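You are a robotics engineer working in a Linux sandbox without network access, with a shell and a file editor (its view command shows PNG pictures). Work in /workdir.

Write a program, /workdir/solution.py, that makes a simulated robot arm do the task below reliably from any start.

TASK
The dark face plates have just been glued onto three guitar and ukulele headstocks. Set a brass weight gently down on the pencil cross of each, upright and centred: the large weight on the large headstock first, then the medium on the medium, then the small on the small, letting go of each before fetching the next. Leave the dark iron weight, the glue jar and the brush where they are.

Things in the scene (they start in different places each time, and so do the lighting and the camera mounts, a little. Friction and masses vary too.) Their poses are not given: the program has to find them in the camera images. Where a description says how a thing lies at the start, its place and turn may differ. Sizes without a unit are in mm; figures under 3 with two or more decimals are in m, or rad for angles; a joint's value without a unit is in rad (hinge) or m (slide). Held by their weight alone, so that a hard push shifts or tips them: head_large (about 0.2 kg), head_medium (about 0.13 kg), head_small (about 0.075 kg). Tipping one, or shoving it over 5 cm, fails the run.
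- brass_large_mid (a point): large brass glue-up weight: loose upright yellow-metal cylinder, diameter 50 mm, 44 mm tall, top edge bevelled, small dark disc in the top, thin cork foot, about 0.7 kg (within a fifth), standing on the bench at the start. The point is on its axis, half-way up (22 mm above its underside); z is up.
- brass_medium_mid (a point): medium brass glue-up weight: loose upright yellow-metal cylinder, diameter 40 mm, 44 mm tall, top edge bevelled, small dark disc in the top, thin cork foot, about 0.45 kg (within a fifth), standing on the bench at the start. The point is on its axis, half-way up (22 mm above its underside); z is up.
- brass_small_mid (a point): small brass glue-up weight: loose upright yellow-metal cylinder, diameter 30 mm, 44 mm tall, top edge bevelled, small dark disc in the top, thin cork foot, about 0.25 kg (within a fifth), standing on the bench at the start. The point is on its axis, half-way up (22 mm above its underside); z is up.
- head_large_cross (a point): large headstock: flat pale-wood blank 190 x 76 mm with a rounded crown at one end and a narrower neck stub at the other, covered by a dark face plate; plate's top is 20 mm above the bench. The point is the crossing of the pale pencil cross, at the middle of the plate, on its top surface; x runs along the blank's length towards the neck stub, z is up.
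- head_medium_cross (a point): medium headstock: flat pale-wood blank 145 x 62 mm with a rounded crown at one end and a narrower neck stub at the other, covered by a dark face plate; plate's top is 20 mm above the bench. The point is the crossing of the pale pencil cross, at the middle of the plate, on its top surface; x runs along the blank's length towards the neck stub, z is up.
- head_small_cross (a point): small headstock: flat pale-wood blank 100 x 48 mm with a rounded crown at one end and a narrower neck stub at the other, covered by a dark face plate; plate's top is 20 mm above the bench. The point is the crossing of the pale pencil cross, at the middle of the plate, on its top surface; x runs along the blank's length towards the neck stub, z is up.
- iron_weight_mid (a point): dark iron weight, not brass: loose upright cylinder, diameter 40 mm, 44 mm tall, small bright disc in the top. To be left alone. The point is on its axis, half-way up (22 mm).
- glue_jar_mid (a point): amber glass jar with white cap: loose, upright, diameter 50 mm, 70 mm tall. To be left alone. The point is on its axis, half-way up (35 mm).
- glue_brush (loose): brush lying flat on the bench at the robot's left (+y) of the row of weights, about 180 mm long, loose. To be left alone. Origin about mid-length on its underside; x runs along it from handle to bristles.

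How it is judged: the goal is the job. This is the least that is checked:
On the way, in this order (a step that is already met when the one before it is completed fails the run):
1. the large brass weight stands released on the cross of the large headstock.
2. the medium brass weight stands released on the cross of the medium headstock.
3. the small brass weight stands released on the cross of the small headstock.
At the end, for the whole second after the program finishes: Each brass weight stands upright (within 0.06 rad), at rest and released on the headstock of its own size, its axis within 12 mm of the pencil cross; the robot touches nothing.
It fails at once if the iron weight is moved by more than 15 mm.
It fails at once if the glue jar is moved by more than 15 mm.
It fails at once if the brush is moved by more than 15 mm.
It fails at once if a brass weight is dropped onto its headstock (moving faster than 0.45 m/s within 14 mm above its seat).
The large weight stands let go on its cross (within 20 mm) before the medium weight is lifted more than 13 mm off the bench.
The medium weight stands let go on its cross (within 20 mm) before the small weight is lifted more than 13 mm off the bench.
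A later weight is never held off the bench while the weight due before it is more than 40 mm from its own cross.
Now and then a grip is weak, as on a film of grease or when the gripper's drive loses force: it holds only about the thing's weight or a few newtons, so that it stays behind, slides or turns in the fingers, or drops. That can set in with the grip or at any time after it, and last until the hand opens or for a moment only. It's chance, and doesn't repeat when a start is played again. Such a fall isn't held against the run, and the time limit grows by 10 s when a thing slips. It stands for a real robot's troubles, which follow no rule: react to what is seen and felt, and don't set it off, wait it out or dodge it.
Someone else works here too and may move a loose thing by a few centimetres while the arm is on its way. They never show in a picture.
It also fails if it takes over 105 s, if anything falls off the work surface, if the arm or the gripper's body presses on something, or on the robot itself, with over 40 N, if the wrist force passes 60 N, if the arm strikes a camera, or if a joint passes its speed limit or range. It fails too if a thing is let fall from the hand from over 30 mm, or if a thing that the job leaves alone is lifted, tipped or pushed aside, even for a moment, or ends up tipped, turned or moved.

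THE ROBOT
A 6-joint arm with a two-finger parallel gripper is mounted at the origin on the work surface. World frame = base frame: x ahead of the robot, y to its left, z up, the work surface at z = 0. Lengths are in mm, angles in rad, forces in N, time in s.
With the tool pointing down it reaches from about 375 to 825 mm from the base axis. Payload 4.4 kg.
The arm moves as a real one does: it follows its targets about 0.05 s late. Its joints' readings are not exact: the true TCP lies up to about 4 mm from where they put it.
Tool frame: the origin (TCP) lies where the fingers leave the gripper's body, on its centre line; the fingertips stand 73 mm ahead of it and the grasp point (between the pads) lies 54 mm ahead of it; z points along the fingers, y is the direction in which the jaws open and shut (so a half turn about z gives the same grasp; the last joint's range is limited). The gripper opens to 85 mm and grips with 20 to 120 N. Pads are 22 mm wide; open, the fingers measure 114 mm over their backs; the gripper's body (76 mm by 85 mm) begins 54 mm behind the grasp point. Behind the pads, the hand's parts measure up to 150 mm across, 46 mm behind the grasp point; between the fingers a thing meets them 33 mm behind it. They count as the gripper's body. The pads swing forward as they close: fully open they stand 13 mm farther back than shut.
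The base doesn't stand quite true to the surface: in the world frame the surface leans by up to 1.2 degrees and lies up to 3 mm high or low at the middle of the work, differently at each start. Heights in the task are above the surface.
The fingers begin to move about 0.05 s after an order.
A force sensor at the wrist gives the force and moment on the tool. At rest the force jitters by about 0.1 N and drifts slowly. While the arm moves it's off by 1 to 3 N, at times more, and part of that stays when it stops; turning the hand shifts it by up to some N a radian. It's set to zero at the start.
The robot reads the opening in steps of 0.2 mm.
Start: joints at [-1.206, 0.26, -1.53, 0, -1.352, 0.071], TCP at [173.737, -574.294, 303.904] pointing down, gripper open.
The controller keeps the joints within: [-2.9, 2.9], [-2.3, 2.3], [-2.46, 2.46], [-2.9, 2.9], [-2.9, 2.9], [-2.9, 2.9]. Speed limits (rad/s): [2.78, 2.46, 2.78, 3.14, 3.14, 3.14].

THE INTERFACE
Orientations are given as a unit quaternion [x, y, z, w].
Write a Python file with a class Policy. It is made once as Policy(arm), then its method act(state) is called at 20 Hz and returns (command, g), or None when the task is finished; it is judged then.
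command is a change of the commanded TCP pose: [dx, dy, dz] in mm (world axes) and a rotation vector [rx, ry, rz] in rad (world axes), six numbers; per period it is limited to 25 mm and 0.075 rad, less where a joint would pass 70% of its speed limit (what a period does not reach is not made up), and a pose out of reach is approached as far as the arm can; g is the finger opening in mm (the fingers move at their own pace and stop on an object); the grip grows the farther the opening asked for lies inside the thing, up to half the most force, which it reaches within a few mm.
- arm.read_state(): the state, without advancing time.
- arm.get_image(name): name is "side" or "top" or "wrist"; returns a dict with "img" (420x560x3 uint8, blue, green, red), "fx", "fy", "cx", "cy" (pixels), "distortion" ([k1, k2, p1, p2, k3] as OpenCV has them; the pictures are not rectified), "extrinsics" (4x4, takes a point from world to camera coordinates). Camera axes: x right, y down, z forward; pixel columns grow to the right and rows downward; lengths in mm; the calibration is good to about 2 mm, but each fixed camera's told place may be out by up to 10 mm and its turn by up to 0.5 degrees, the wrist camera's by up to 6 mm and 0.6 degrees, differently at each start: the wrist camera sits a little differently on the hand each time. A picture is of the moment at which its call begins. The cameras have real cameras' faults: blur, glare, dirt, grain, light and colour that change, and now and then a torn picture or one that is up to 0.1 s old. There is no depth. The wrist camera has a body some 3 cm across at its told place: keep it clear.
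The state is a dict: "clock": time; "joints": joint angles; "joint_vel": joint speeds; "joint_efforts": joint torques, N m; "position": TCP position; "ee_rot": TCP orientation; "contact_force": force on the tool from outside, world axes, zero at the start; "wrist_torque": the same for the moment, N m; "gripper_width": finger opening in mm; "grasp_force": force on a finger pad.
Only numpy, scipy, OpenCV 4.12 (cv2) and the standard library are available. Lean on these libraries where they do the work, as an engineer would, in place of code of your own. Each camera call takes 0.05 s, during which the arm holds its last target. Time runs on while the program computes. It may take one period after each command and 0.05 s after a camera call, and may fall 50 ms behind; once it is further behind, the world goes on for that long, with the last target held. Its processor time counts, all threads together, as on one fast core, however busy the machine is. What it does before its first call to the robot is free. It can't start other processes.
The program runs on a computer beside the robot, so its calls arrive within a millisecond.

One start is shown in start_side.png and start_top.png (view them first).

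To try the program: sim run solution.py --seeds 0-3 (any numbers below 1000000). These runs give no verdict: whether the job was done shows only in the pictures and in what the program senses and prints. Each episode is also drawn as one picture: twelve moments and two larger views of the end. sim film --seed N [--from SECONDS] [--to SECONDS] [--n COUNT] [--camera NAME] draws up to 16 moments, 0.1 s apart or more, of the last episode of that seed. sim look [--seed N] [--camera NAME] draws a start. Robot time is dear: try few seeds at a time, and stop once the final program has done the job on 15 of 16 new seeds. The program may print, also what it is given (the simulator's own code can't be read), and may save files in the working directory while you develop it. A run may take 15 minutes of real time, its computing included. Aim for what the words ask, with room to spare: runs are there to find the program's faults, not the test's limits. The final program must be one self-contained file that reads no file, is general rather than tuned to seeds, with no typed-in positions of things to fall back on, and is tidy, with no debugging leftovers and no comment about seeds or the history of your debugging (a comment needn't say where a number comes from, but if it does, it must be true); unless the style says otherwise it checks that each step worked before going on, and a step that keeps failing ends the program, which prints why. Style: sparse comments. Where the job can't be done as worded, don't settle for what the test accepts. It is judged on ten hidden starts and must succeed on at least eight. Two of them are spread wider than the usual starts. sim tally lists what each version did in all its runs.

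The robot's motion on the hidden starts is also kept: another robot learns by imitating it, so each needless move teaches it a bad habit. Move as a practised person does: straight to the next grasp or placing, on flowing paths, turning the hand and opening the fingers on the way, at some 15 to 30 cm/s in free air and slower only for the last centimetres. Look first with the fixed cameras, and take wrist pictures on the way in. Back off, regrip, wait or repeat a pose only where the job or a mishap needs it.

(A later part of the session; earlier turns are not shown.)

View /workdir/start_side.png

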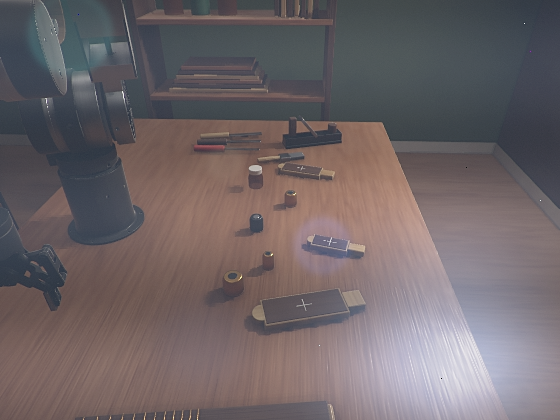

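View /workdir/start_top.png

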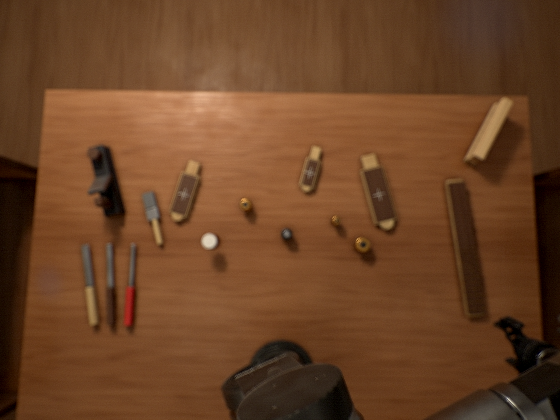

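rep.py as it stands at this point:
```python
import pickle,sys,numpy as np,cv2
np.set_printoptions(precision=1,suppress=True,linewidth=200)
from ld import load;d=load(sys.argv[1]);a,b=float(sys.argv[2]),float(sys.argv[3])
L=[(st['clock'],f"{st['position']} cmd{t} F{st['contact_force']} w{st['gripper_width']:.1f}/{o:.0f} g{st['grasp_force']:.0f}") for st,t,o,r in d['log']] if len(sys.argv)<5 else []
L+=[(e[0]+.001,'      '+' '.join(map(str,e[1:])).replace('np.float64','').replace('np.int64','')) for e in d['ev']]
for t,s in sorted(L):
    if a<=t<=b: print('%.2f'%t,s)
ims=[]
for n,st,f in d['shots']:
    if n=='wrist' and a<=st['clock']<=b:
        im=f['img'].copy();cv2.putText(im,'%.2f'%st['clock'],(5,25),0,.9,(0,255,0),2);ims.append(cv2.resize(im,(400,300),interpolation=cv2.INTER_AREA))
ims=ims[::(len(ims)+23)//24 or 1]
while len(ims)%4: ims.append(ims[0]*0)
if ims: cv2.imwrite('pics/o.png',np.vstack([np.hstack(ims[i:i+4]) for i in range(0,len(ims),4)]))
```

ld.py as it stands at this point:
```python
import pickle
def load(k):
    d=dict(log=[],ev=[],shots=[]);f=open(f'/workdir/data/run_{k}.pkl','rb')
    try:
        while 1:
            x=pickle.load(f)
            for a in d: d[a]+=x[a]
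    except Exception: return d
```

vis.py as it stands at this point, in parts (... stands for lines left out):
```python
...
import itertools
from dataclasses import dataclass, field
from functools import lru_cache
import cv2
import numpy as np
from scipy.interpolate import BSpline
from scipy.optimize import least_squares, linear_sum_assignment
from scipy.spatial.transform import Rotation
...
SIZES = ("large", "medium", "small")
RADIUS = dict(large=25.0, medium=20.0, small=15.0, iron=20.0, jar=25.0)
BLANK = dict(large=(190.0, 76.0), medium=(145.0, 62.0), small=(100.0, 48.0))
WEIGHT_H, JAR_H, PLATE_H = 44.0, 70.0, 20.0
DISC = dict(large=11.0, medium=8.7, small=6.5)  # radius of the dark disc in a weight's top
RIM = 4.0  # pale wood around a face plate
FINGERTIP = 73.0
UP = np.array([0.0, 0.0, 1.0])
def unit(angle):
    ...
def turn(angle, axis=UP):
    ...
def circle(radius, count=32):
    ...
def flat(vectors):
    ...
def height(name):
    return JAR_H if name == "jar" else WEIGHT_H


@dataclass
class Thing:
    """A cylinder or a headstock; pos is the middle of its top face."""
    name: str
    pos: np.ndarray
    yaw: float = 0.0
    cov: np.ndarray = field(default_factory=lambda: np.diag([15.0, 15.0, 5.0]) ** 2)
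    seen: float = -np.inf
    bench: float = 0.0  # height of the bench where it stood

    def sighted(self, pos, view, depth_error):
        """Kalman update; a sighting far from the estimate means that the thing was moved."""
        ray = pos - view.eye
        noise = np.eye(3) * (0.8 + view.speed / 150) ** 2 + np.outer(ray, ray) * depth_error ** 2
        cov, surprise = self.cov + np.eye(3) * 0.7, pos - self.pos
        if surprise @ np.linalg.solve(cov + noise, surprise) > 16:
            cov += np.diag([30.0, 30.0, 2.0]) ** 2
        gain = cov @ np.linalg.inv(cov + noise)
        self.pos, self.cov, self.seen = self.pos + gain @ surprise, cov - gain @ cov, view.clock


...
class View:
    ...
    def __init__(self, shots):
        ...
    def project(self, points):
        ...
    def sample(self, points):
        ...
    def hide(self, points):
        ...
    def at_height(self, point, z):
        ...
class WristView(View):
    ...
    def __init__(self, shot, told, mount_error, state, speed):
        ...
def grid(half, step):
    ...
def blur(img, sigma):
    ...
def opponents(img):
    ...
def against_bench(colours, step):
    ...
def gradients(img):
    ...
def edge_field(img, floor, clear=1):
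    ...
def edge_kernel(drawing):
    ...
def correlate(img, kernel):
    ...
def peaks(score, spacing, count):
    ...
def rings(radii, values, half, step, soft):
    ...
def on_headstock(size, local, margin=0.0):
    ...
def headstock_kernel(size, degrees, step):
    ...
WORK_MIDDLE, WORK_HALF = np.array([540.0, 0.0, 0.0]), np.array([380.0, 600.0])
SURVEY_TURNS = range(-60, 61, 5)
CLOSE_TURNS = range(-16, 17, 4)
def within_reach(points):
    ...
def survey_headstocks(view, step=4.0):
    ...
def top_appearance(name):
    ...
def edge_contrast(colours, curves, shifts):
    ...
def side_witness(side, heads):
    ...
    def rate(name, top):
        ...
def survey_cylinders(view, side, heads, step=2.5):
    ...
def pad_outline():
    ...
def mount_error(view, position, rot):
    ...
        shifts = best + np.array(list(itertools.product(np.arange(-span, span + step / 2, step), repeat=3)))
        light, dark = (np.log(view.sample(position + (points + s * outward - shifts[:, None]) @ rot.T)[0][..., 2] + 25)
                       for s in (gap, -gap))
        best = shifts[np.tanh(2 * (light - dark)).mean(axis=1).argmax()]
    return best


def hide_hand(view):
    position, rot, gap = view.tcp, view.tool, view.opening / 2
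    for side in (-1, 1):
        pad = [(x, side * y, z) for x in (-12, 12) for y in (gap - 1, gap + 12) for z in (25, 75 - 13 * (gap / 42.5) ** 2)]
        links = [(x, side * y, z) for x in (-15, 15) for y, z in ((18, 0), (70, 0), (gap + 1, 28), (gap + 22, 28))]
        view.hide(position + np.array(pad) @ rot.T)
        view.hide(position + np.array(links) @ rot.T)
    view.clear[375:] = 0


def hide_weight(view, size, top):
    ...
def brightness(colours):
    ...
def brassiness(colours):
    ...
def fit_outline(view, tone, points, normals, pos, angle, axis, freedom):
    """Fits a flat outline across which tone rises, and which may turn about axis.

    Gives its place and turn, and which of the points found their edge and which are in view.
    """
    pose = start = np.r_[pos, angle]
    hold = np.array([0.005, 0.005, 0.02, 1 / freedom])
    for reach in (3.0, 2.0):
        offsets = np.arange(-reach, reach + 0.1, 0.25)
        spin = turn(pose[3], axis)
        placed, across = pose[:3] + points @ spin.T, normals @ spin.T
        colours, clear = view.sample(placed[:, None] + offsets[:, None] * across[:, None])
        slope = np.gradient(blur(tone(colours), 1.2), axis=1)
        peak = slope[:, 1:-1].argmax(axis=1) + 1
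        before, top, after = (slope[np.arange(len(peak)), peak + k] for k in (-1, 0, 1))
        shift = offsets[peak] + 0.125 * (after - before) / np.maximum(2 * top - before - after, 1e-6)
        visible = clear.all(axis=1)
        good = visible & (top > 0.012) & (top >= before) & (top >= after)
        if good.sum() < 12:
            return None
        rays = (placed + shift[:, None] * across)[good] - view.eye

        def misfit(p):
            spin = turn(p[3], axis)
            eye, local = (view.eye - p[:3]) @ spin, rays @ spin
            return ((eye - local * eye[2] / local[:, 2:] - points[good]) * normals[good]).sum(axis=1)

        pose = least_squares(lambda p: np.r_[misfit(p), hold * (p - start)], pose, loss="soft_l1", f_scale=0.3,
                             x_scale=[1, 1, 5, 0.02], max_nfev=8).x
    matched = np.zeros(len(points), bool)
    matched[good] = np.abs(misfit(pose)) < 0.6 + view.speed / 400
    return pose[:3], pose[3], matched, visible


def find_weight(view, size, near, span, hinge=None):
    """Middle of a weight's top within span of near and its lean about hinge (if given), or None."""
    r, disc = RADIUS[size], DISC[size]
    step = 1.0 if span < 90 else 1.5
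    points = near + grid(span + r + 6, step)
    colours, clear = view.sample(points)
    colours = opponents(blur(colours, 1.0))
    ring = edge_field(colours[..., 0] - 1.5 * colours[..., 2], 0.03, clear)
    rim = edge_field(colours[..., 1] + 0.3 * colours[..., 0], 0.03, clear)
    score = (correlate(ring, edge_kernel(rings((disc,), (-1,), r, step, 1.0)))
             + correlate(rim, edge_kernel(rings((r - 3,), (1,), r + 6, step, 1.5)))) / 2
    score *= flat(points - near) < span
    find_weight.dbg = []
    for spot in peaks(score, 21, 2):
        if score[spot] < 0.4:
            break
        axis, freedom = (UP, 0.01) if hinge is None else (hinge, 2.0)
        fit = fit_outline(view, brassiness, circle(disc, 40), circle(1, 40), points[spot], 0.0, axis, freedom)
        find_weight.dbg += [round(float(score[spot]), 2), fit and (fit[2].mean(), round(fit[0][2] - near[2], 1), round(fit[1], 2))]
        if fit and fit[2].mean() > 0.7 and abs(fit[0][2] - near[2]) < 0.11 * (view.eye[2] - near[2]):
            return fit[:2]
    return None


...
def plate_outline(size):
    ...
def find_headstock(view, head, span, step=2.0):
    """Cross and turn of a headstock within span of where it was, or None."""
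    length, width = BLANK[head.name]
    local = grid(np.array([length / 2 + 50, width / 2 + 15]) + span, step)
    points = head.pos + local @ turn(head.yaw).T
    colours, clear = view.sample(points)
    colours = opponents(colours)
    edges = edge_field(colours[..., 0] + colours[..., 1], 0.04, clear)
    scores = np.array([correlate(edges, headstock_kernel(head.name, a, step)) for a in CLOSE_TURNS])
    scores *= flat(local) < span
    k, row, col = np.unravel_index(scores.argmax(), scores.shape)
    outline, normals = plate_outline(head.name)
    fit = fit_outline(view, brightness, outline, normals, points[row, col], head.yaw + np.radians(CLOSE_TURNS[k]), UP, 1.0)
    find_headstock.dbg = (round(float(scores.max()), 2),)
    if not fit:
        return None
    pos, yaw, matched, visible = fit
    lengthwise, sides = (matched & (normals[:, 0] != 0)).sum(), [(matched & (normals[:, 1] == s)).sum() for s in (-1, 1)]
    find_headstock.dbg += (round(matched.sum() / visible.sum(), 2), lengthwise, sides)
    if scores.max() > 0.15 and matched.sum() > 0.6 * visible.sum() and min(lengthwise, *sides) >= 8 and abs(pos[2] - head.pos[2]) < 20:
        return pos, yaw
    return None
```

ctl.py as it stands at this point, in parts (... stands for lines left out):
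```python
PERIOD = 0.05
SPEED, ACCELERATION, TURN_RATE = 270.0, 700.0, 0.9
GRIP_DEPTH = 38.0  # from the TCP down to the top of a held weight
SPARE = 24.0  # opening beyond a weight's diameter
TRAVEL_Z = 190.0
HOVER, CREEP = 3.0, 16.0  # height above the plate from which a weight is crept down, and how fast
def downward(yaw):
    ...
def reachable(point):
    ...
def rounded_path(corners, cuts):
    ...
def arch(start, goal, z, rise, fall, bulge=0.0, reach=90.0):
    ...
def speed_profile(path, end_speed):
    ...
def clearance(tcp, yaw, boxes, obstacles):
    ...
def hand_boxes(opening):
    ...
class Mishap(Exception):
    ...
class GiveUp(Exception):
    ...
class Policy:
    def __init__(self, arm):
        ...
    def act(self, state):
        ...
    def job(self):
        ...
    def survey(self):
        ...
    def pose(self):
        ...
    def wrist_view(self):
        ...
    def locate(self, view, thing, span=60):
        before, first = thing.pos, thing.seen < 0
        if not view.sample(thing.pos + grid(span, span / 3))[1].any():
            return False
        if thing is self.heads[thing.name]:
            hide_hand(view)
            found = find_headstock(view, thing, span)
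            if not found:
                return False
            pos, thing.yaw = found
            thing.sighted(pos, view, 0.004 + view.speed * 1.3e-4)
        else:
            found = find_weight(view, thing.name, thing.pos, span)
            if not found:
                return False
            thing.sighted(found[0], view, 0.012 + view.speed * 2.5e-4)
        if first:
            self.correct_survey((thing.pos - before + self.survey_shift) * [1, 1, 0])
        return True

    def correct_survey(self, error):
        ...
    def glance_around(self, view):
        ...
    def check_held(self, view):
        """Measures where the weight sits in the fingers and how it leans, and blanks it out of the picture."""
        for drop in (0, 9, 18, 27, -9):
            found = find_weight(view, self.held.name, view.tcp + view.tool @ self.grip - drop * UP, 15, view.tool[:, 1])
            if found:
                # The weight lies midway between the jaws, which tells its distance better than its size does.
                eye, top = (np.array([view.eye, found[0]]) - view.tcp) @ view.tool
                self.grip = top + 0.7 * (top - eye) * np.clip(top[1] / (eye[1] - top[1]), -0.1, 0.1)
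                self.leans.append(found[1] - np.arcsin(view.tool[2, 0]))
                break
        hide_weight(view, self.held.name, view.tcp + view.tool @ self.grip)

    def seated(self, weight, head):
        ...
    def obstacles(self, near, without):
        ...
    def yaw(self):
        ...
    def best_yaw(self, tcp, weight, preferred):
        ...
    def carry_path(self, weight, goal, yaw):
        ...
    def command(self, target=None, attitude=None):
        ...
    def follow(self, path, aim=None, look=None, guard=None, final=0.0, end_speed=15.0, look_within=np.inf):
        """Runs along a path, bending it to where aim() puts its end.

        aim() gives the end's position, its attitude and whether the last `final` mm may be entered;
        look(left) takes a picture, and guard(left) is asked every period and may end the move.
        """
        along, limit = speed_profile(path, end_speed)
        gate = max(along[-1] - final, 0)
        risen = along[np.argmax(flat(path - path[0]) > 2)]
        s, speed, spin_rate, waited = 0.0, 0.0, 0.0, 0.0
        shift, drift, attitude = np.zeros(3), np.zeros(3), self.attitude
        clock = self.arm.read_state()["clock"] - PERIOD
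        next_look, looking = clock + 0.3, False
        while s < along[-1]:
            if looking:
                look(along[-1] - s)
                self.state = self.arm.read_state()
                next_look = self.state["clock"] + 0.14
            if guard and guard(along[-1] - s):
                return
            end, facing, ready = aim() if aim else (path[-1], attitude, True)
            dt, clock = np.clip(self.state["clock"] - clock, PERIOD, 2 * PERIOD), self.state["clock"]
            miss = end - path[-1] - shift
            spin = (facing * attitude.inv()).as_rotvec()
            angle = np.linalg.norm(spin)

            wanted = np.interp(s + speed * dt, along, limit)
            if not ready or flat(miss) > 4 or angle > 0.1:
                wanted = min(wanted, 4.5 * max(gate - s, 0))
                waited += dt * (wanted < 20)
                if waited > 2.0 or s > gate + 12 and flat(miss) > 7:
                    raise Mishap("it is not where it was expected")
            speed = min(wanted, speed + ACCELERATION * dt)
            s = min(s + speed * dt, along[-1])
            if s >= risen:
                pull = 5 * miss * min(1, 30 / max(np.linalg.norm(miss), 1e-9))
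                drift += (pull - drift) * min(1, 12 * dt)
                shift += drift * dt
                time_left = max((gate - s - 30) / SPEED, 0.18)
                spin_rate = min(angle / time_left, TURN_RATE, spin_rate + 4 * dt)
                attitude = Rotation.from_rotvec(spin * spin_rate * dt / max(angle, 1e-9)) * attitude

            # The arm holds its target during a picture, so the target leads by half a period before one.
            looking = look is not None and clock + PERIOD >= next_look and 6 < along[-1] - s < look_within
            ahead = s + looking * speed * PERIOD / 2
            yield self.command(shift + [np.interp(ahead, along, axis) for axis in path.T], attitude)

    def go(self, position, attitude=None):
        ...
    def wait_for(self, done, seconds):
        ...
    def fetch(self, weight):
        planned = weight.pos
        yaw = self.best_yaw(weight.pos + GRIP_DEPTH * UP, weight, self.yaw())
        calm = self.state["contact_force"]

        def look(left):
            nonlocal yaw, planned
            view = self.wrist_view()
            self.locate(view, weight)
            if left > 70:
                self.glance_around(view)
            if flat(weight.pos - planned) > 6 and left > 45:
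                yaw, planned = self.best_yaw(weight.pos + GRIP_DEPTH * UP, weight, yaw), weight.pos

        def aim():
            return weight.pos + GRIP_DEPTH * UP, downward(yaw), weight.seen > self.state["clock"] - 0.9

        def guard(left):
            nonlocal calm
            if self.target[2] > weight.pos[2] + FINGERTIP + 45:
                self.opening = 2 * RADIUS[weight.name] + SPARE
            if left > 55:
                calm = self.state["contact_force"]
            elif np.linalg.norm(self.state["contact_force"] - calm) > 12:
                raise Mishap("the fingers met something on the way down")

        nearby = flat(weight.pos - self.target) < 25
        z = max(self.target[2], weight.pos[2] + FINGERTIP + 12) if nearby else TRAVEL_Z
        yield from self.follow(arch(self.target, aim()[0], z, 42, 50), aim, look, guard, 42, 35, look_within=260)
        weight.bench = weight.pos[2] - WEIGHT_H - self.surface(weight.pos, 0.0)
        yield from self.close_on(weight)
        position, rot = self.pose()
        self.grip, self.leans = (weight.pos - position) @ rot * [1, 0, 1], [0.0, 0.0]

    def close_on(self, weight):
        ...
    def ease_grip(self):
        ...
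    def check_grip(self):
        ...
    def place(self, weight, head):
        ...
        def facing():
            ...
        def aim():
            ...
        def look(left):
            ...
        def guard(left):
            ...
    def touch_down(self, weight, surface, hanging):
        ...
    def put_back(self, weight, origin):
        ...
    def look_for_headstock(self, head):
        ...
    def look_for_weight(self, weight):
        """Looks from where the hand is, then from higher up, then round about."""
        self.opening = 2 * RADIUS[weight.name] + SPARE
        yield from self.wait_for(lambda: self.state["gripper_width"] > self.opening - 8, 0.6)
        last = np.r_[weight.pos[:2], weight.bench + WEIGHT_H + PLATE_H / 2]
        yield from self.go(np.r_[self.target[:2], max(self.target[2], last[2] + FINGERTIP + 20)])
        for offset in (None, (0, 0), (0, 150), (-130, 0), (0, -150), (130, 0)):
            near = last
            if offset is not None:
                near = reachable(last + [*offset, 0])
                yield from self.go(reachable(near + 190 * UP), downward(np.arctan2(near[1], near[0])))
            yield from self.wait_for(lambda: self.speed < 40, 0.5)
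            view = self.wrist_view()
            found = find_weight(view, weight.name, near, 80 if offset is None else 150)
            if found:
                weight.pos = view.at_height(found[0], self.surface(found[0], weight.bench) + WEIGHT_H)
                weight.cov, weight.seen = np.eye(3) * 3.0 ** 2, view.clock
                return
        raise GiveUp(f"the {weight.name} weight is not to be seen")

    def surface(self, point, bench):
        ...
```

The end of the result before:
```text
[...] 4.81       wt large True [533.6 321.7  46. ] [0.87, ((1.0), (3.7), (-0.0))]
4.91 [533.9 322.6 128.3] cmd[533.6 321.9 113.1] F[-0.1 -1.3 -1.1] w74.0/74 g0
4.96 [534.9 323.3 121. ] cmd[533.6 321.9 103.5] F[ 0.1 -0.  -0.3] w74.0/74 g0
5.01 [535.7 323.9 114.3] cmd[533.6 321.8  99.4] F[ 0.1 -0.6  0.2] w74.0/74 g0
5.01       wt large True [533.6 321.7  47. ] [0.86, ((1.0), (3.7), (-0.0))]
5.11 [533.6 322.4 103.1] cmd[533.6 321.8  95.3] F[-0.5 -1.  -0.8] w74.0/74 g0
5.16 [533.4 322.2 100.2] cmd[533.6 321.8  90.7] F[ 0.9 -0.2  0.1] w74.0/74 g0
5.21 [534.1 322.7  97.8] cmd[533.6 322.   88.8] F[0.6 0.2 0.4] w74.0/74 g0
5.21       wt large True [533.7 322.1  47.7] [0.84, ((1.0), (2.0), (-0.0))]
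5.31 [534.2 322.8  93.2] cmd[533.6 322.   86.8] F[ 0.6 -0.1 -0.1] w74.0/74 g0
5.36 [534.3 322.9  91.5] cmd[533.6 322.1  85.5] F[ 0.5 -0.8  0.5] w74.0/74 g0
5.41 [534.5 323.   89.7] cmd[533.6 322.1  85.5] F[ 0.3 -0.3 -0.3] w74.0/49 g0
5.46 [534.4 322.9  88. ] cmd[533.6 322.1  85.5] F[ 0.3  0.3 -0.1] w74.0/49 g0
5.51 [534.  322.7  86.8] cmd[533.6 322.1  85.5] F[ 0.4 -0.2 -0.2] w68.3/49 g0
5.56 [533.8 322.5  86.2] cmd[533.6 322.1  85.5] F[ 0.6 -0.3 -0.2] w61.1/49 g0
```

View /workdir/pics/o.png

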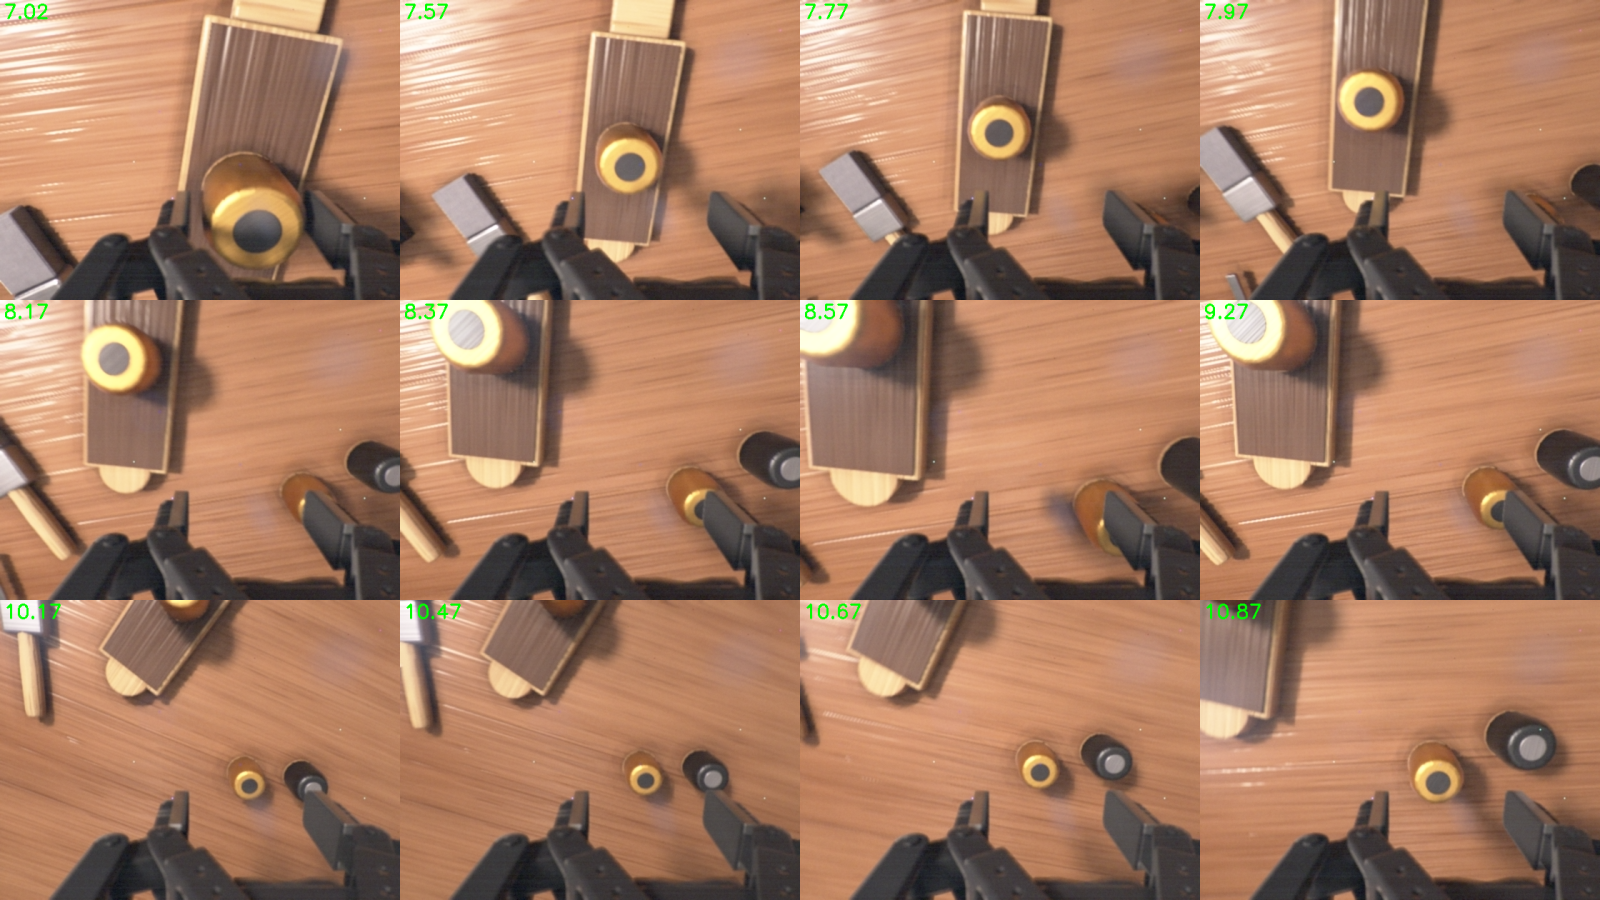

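```bash
cd /workdir; python3 - <<'E'
s=open('vis.py').read()
s=s.replace('''    colours, clear = view.sample(points)
    colours = opponents(blur(colours, 1.0))
    ring = edge_field(colours[..., 0] - 1.5 * colours[..., 2], 0.03, clear)
    rim = edge_field(colours[..., 1] + 0.3 * colours[..., 0], 0.03, clear)
''','''    colours, clear = view.sample(points)
    colours = opponents(blur(colours, 1.0))
    ring = edge_field(colours[..., 0] - 1.5 * colours[..., 2], 0.03)
    rim = edge_field(colours[..., 1] + 0.3 * colours[..., 0], 0.03)
''').replace("    score *= flat(points - near) < span\n","    score *= clear * (flat(points - near) < span)\n").replace("if score[spot] < 0.4:","if score[spot] < least:").replace("span, hinge=None):","span, least=0.55, hinge=None):")
s=s.replace('''    matched = np.zeros(len(points), bool)''','''    matched = np.zeros(len(points), bool)''')
s=s.replace("    seen: float = -np.inf\n","    seen: float = -np.inf\n    agreeing: int = 0  # sightings in a row that agree\n")
s=s.replace('''        if surprise @ np.linalg.solve(cov + noise, surprise) > 16:
''','''        self.agreeing += 1
        if surprise @ np.linalg.solve(cov + noise, surprise) > 16:
            self.agreeing = 1
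''')
open('vis.py','w').write(s)
s=open('ctl.py').read()
s=s.replace("15, view.tool[:, 1])","15, 0.4, view.tool[:, 1])")
s=s.replace('''        if thing is self.heads[thing.name]:
            hide_hand(view)
''','''        hide_hand(view)
        if thing is self.heads[thing.name]:
''')
s=s.replace('''            found = find_weight(view, weight.name, near, 80''','''            hide_hand(view)
            found = find_weight(view, weight.name, near, 80''')
s=s.replace('''weight.seen > self.state["clock"] - 0.9''','''weight.agreeing > 1 and weight.seen > self.state["clock"] - 0.7''').replace("guard, 42, 35,","guard, 48, 35,").replace("z, 42, 50)","z, 42, 52)").replace("FINGERTIP + 12) if","FINGERTIP + 22) if")
s=s.replace('''            if not ready or flat(miss) > 4 or angle > 0.1:
                wanted = min(wanted, 4.5 * max(gate - s, 0))
                waited += dt * (wanted < 20)
                if waited > 2.0 or s > gate + 12 and flat(miss) > 7:
                    raise Mishap("it is not where it was expected")
''','''            if s <= gate and (not ready or flat(miss) > 4 or angle > 0.1):
                wanted = min(wanted, 4.5 * (gate - s))
                waited += dt * (wanted < 20)
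            if waited > 1.5 or s > gate and flat(miss) > 9:
                raise Mishap("it is not where it was expected")
''')
s=s.replace('''                pull = 5 * miss * min(1, 30 / max(np.linalg.norm(miss), 1e-9))
''','''                time_left = max((gate - s - 30) / SPEED, 0.2)
                pull = miss / max(time_left, np.linalg.norm(miss) / 150)
''').replace('''                time_left = max((gate - s - 30) / SPEED, 0.18)
''','')
s=s.replace("weight.cov, weight.seen = np.eye(3) * 3.0 ** 2, view.clock","weight.cov, weight.seen, weight.agreeing = np.eye(3) * 3.0 ** 2, view.clock, 1")
s=s.replace("if s >= risen:","if s >= risen or risen == 0:") if 0 else s
open('ctl.py','w').write(s)
E
cat > inj.py <<'E'


_D = Policy
class Policy(_D):
    def place(s, w, h):
        if not hasattr(s, 'done'): s.done = set(); s.rng = np.random.default_rng(int(abs(h.pos[0]) * 1000) % 100000)
        if w.name not in s.done:
            s.done.add(w.name)
            t = s.state['clock'] + s.rng.choice([0, s.rng.uniform(.3, .6), s.rng.uniform(.6, 1.4), s.rng.uniform(.6, 1.4)])
            s.weak = (t, t + s.rng.choice([.12, .2, .5, .5]), 2 * RADIUS[w.name] + .3)
            print('inject', w.name, np.round(s.weak, 2), 'start %.2f' % s.state['clock'])
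        yield from super().place(w, h)
    def act(s, st):
        r = super().act(st)
        w = getattr(s, 'weak', None)
        if r is not None and w and w[0] <= st['clock'] + .01 < w[1]: r = r[0], max(r[1], w[2])
        return r
E
cat vis.py ctl.py dev.py inj.py > try.py; sim run try.py --seeds 14-19 | grep -v drawn
```

```text
seed 14: stopped at 5.26 s: the force at the wrist passed 60 N (5.26 s, 0.23 s of it while the program computed)
  peaks (forces smoothed over 0.04 s; joint_speed as a share of its limit): {'wrist_N': 60.89, 'joint_speed': 0.22}
  printed:
    log 32323 mount [ 2.2 -1.2  0.5]
    inject large [ 4.5  5.  50.3] start 4.53
    5.2 s, large weight: it slipped out of the fingers
seed 15: ran (12.17 s, 0.42 s of it while the program computed)
  peaks (forces smoothed over 0.04 s; joint_speed as a share of its limit): {'wrist_N': 24.44, 'joint_speed': 0.32}
  printed:
    log 5549 mount [-1.2  5.8  3.2]
    numpy/lib/_function_base_impl.py:1305: RuntimeWarning: invalid value encountered in divide
      out[tuple(slice1)] = (f[tuple(slice4)] - f[tuple(slice2)]) / (2. * ax_dx)
    numpy/lib/_function_base_impl.py:1327: RuntimeWarning: invalid value encountered in divide
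      out[tuple(slice1)] = (f[tuple(slice2)] - f[tuple(slice3)]) / dx_0
    numpy/lib/_function_base_impl.py:1334: RuntimeWarning: invalid value encountered in divide
      out[tuple(slice1)] = (f[tuple(slice2)] - f[tuple(slice3)]) / dx_n
    inject large [ 4.3  4.8 50.3] start 3.73
    4.9 s, large weight: it slipped out of the fingers
    Stopped: the large weight is not to be seen
seed 16: stopped at 10.46 s: the force at the wrist passed 60 N (10.46 s, 0.47 s of it while the program computed)
  peaks (forces smoothed over 0.04 s; joint_speed as a share of its limit): {'wrist_N': 71.23, 'joint_speed': 0.32}; upsets: ['brass_large was moved 20 mm at 1.8 s']
  printed:
    log 56574 mount [3.  1.2 2.8]
    inject large [ 4.1  4.2 50.3] start 3.58
    7.3 large off [ 1.3 -0.8 46. ] grip [ 1.2 -0.2 42. ] contact-expected 0.4 head z 20.3 yaw -0.11 lean 0.01
    inject medium [ 9.7 10.2 40.3] start 9.72
seed 17: ran (12.22 s, 0.47 s of it while the program computed)
  peaks (forces smoothed over 0.04 s; joint_speed as a share of its limit): {'wrist_N': 21.47, 'joint_speed': 0.29}
  printed:
    log 52161 mount [-3.2  1.2  3. ]
    inject large [ 4.4  4.5 50.3] start 3.57
    4.7 s, large weight: it slipped out of the fingers
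    Stopped: the large weight is not to be seen
seed 18: stopped at 14.69 s: the force at the wrist passed 60 N (14.69 s, 0.4 s of it while the program computed)
  peaks (forces smoothed over 0.04 s; joint_speed as a share of its limit): {'wrist_N': 76.81, 'joint_speed': 0.46}; upsets: ['brass_large was moved 35 mm at 3.0 s']
  printed:
    log 46292 mount [ 3.5 -0.8  3.2]
    inject large [ 5.6  5.8 50.3] start 4.60
    5.9 s, large weight: it slipped out of the fingers
    10.2 large off [ 0.7 -1.1 41.8] grip [ 0.6 -0.2 38.5] contact-expected -3.3 head z 28.0 yaw 0.27 lean 0.02
    inject medium [13.8 13.9 40.3] start 13.75
seed 19: ran (19.9 s, 0.4 s of it while the program computed)
  peaks (forces smoothed over 0.04 s; joint_speed as a share of its limit): {'wrist_N': 27.44, 'joint_speed': 0.37}
  printed:
    log 60226 mount [ 1.8  3.2 -0.8]
    inject large [ 5.2  5.3 50.3] start 5.20
    8.2 large off [ 0.   0.1 44.2] grip [ 2.6 -0.  41.1] contact-expected 0.2 head z 22.8 yaw 0.04 lean 0.02
    inject medium [11.6 12.1 40.3] start 10.95
    12.2 s, medium weight: it slipped out of the fingers
    Stopped: the medium weight is not to be seen
6 run
```

```bash
cd /workdir; python3 rep.py 32323 4.5 6; echo; python3 rep.py 56574 9.7 11; echo;  python3 rep.py 46292 13.7 15; echo; python3 rep.py 5549 4.2 13 x;python3 rep.py 52161 4.2 13 x; python3 rep.py 60226 11.5 20 x; python3 - <<'E'
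from ld import load
import cv2,numpy as np
rows=[]
for k,t in ((5549,4.6),(52161,4.5),(60226,11.9)):
    W=[cv2.resize(f['img'],(400,300)) for n,st,f in load(k)['shots'] if st['clock']>t][:4]
    rows.append(np.hstack(W))
cv2.imwrite('pics/o.png',np.vstack(rows))
E
```

View /workdir/pics/o.png

```text
4.53 [558.4  83.6  82.8] cmd[558.6  82.9  84.5] F[-1.   2.1 12. ] w49.1/49 g15
4.58 [558.4  83.5  82.8] cmd[558.6  82.9  88. ] F[-1.3  4.3 15.8] w49.1/49 g18
4.63 [558.4  83.4  82.8] cmd[558.6  82.9  93.3] F[0.1 0.2 0.1] w50.2/49 g0
4.68 [558.1  83.2  83.7] cmd[558.6  82.9 100.3] F[ 1.7  1.  -2. ] w50.2/44 g1
4.73 [556.1  82.6  86.4] cmd[558.7  83.  113.4] F[ 1.   1.4 -2.2] w50.2/44 g1
4.78 [553.8  81.9  91.9] cmd[558.7  83.  113.4] F[ 0.1  1.8 -2.4] w50.2/44 g1
4.78       grip large True [ 4.3 -0.  47.6  4.3] [0.58, ((1.0), (-9.3), (0.06))]
4.88 [554.5  82.1 108.8] cmd[558.7  83.  113.4] F[0.  1.2 0.8] w50.2/44 g0
4.93 [556.9  82.6 114.6] cmd[558.7  83.  113.4] F[0.5 0.7 0.5] w50.2/44 g0
4.98 [558.4  83.  117.6] cmd[558.7  83.  113.4] F[-0.1 -0.   0.4] w50.2/44 g0
5.03 [559.2  83.2 118.3] cmd[557.9  83.4 111.9] F[-0.4 -0.1 -0.4] w50.2/44 g0
5.03       grip large True [ 3.3  1.9 62.1  2.3] [0.57, ((1.0), (-6.5), (0.05))]
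5.13 [559.3  83.2 117.3] cmd[555.5  84.8 106.6] F[0.7 0.1 0.6] w50.2/44 g0
5.18 [558.6  83.  115.5] cmd[554.8  85.2 105. ] F[-0.1  0.1  0.2] w44.9/44 g0
5.23 [558.7  82.8 113.4] cmd[554.8  85.2 105. ] F[-13.3  -4.4  65.4] w44.2/74 g33

9.72 [341.7 336.2  86.5] cmd[341.6 335.8  86.7] F[-3.9  2.5 18.8] w39.2/39 g17
9.78 [341.8 336.1  86.5] cmd[341.6 335.8  90.2] F[-5.2  4.5 24.5] w39.2/39 g19
9.82 [341.8 336.   86.5] cmd[341.6 335.8  95.4] F[0.8 0.6 0.3] w40.3/39 g0
9.88 [341.5 335.6  87.1] cmd[341.6 335.8 102.4] F[ 1.4  2.4 -1.5] w40.3/39 g1
9.93 [339.8 333.5  89.5] cmd[341.8 335.7 115.5] F[ 0.6  1.  -1.3] w40.3/34 g0
9.97 [338.  331.2  94.5] cmd[341.8 335.7 115.5] F[ 0.7  2.2 -2.6] w40.3/34 g0
9.98       grip medium True [ 2.4 -0.1 49.1  1.2] [0.6, ((1.0), (-8.2), (0.01))]
10.07 [338.4 331.4 110.4] cmd[341.8 335.7 115.5] F[ 1.   0.5 -0.8] w40.3/34 g0
10.12 [340.5 333.9 116.1] cmd[341.8 335.7 115.5] F[0.6 0.7 0.6] w40.3/34 g0
10.18 [342.  335.7 119.4] cmd[341.8 335.7 115.5] F[0.3 0.7 0.6] w40.3/34 g0
10.22 [342.8 336.5 120.2] cmd[341.8 335.7 115.5] F[-0.  -0.1 -0.3] w40.3/34 g0
10.28 [342.9 336.7 120. ] cmd[341.  336.4 114.1] F[0.5 0.1 0.2] w40.3/34 g0
10.28       grip medium True [ 2.1  5.  62.5 -1.3] [0.73, ((1.0), (-5.3), (-0.02))]
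10.38 [342.3 335.9 117.6] cmd[338.7 338.8 109.6] F[0.6 0.2 0.1] w34.0/34 g0
10.43 [341.9 335.4 116. ] cmd[338.1 339.4 108.4] F[ 6.3 -1.8 51.5] w34.0/34 g26

13.70 [554.3 378.   87.6] cmd[554.9 378.   87.3] F[ 0.1 -0.5  0. ] w43.4/39 g0
13.75 [554.5 378.   87.7] cmd[554.9 378.   89. ] F[-1.6  0.1  7.3] w39.2/39 g18
13.80 [554.6 377.9  87.7] cmd[554.9 378.   92.5] F[-1.9  2.   9.7] w39.2/39 g20
13.85 [554.6 377.8  87.7] cmd[554.9 378.   97.8] F[ 0.  -0.2  0.3] w40.3/39 g0
13.90 [554.6 377.7  88.2] cmd[554.9 378.  104.8] F[ 1.1  0.7 -0.4] w40.3/39 g0
13.95 [553.1 376.6  90.4] cmd[555.  377.9 117.9] F[ 0.1  0.6 -1.8] w40.3/34 g0
14.00 [551.1 375.   95.2] cmd[555.  377.9 117.9] F[ 0.4  0.2 -3. ] w40.3/34 g0
14.00       grip medium True [ 4.7 -0.1 45.9  3.6] [0.51, ((1.0), (-6.6), (0.05))]
14.10 [551.2 375.2 111.7] cmd[555.  377.9 117.9] F[ 0.8 -1.6 -2.8] w37.5/34 g62
14.15 [553.4 376.8 118.2] cmd[555.  377.9 117.9] F[-0.2 -1.1 -2.5] w37.5/34 g62
14.20 [555.  378.1 122.1] cmd[555.  377.9 117.9] F[ 0.8 -1.  -2.5] w37.5/34 g62
14.25 [555.8 378.7 123.3] cmd[555.  377.9 117.9] F[ 0.5 -0.4 -4. ] w37.5/34 g62
14.30 [556.1 379.  123.5] cmd[554.5 377.7 116.2] F[ 1.2  0.4 -3.8] w37.5/34 g62
14.30       grip medium True [ 5.1 -0.1 46.2  1.9] [0.6, ((1.0), (0.4), (0.04))]
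14.40 [555.5 378.5 121.9] cmd[551.9 376.6 106.1] F[-0.1 -0.5 -3.4] w37.5/34 g62
14.45 [555.2 378.2 120.3] cmd[550.9 376.2 102.4] F[-1.8 -1.6 -2.5] w37.5/34 g62
14.50 [556.5 378.8 116.4] cmd[550.1 375.9  99.2] F[ 1.3  0.5 -2.2] w37.5/34 g62
14.55 [555.9 378.3 110.3] cmd[549.4 375.6  96.6] F[ 1.2 -0.1 -2.4] w37.5/34 g62
14.60 [553.4 376.4 103.6] cmd[548.9 375.4  94.5] F[ 0.1  0.4 -4.1] w37.5/34 g62
14.65 [550.9 374.5  97.5] cmd[548.5 375.2  93.1] F[-1.1 -0.  -5. ] w37.5/34 g62

4.23       grip large True [ 2.2  0.1 37.4  1.8] [0.71, ((1.0), (-1.0), (0.03))]
4.23       head large False [702.9 123.4  20. ] None
4.43       grip large True [ 0.9 -0.  40.1  1.3] [0.72, ((1.0), (-2.1), (0.04))]
4.43       head large False [702.9 123.4  20. ] None
4.63       grip large True [ 0.9 -0.  40.1  1.3] []
4.63       head large False [702.9 123.4  20. ] None
4.83       grip large True [ 0.9 -0.  40.1  1.3] []
4.83       head large False [702.9 123.4  20. ] (0.2, (1.0), (19), [(19), (0)])
4.22       grip large True [-0.1  0.  39.5 -1.5] [0.76, ((1.0), (-0.3), (-0.01))]
4.22       head large True [ 674.1 -124.    20. ] (0.3, (1.0), (21), [(30), (15)])
4.42       grip large True [-0.2  0.1 39.7 -2. ] [0.76, ((1.0), (-0.7), (-0.03))]
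4.42       head large True [ 674.5 -124.2   20.6] (0.45, (1.0), (45), [(56), (47)])
4.62       grip large True [-0.2  0.1 39.7 -2. ] []
4.62       head large True [ 674.5 -124.2   21. ] (0.4, (0.99), (30), [(51), (60)])
11.60       grip medium True [-0.6  0.  40.3  0.7] [0.68, ((1.0), (-0.1), (0.03))]
11.60       head medium True [ 643.  -310.2   20.3] (0.21, (1.0), (16), [(10), (10)])
11.80       grip medium True [-1.1 -0.1 42.8  0.4] [0.65, ((1.0), (-1.7), (0.01))]
11.80       head medium True [ 643.4 -309.6   20.5] (0.37, (0.93), (40), [(39), (31)])
12.00       grip medium True [-1.1 -0.1 42.8  0.4] []
12.00       head medium True [ 646.6 -308.1   19.2] (0.31, (0.98), (26), [(48), (51)])
12.20       grip medium True [-1.1 -0.1 42.8  0.4] []
12.20       head medium True [ 650.  -305.9   17.9] (0.43, (0.89), (38), [(31), (34)])
```

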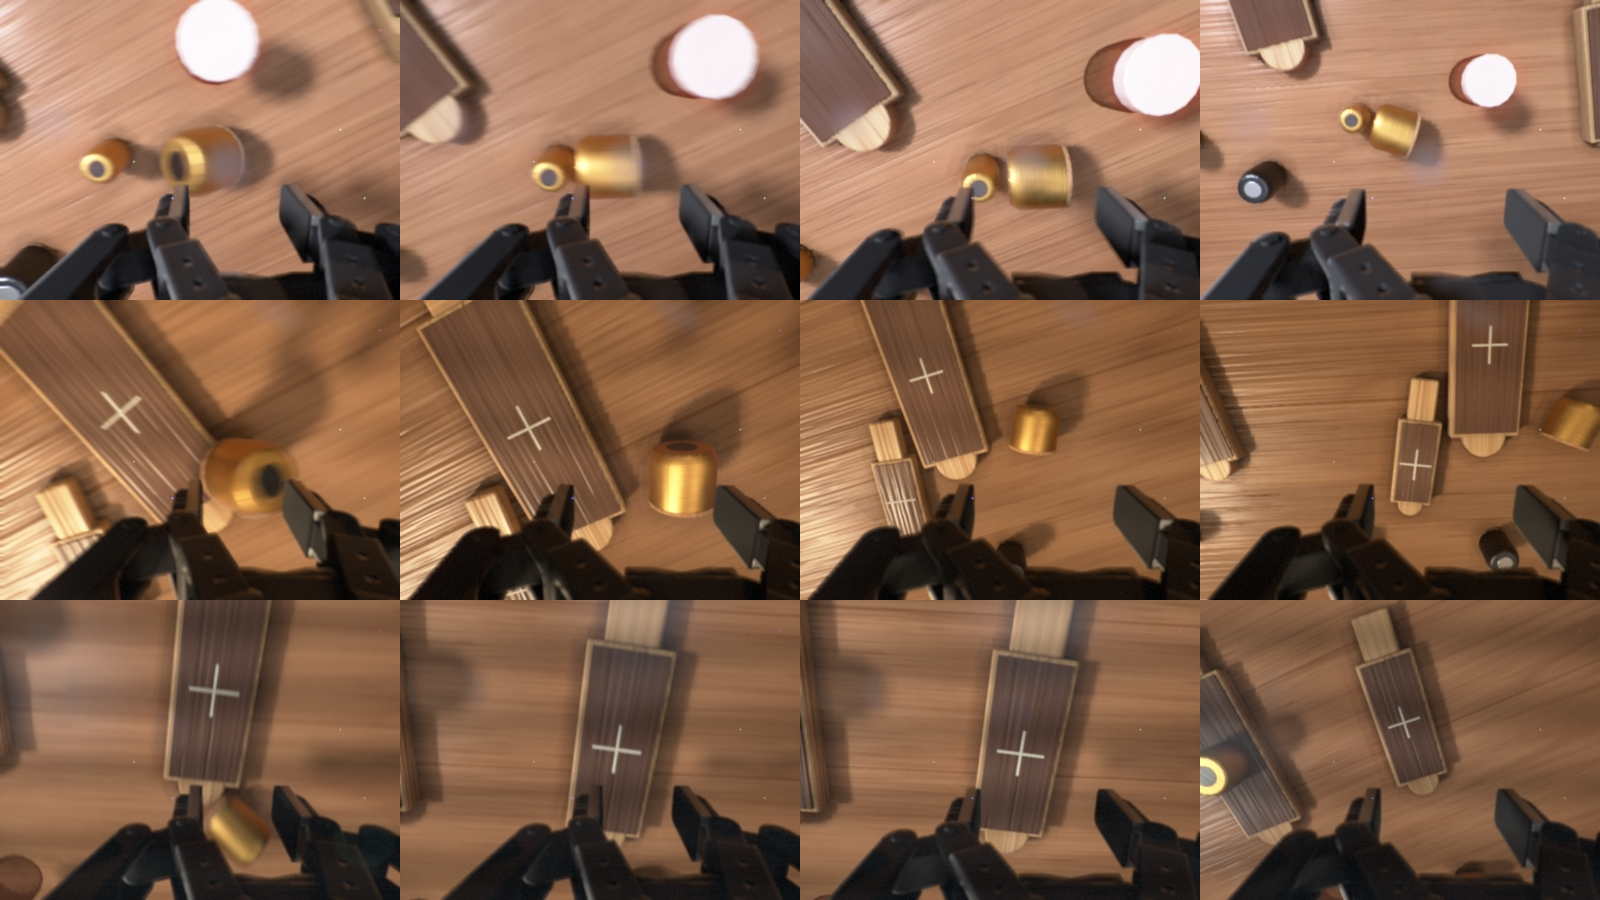

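```bash
cd /workdir; cp data/run_5549.pkl data/run_1.pkl; cp data/run_52161.pkl data/run_2.pkl; cp data/run_60226.pkl data/run_3.pkl; python3 - <<'E'
from ld import load
from vis import *
rows=[]
for k,t in ((1,5.2),(2,5.),(3,12.4)):
    S=[(st,f) for n,st,f in load(k)['shots'] if st['clock']>t]
    a=[];b=[]
    for st,f in S[1:6]:
        im=f['img'].astype('f4');c=opponents(blur(im,1));g=c[...,1]-2*c[...,2];g-=np.median(g[:250])
        a.append(cv2.resize(im,(360,270)));b.append(cv2.resize(np.dstack([80+g*200]*3),(360,270)))
    rows+=[np.hstack(a),np.hstack(b)]
cv2.imwrite('pics/o.png',np.vstack(rows).clip(0,255).astype('u1'))
L=[l[0] for l in load(42951)['log']][::3]
J=np.array([s['joints'] for s in L]);P=np.array([s['position'] for s in L]);Z=Rotation.from_quat([s['ee_rot'] for s in L]).apply([0,0,1])
def r(p):
    a,b,h,w=p;rr=a*np.sin(J[:,1])+b*np.sin(J[:,1]-J[:,2]);z=h+a*np.cos(J[:,1])+b*np.cos(J[:,1]-J[:,2])
    return (np.c_[rr*np.cos(J[:,0]),rr*np.sin(J[:,0]),z]+w*Z-P).ravel()
o=least_squares(r,[400,500,300,300]);print(o.x,abs(o.fun).max())
E
```

View /workdir/pics/o.png

```text
Traceback (most recent call last):
  File "<stdin>", line 11, in <module>
ValueError: all the input array dimensions except for the concatenation axis must match exactly, but along dimension 1, the array at index 0 has size 1440 and the array at index 2 has size 1800
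```

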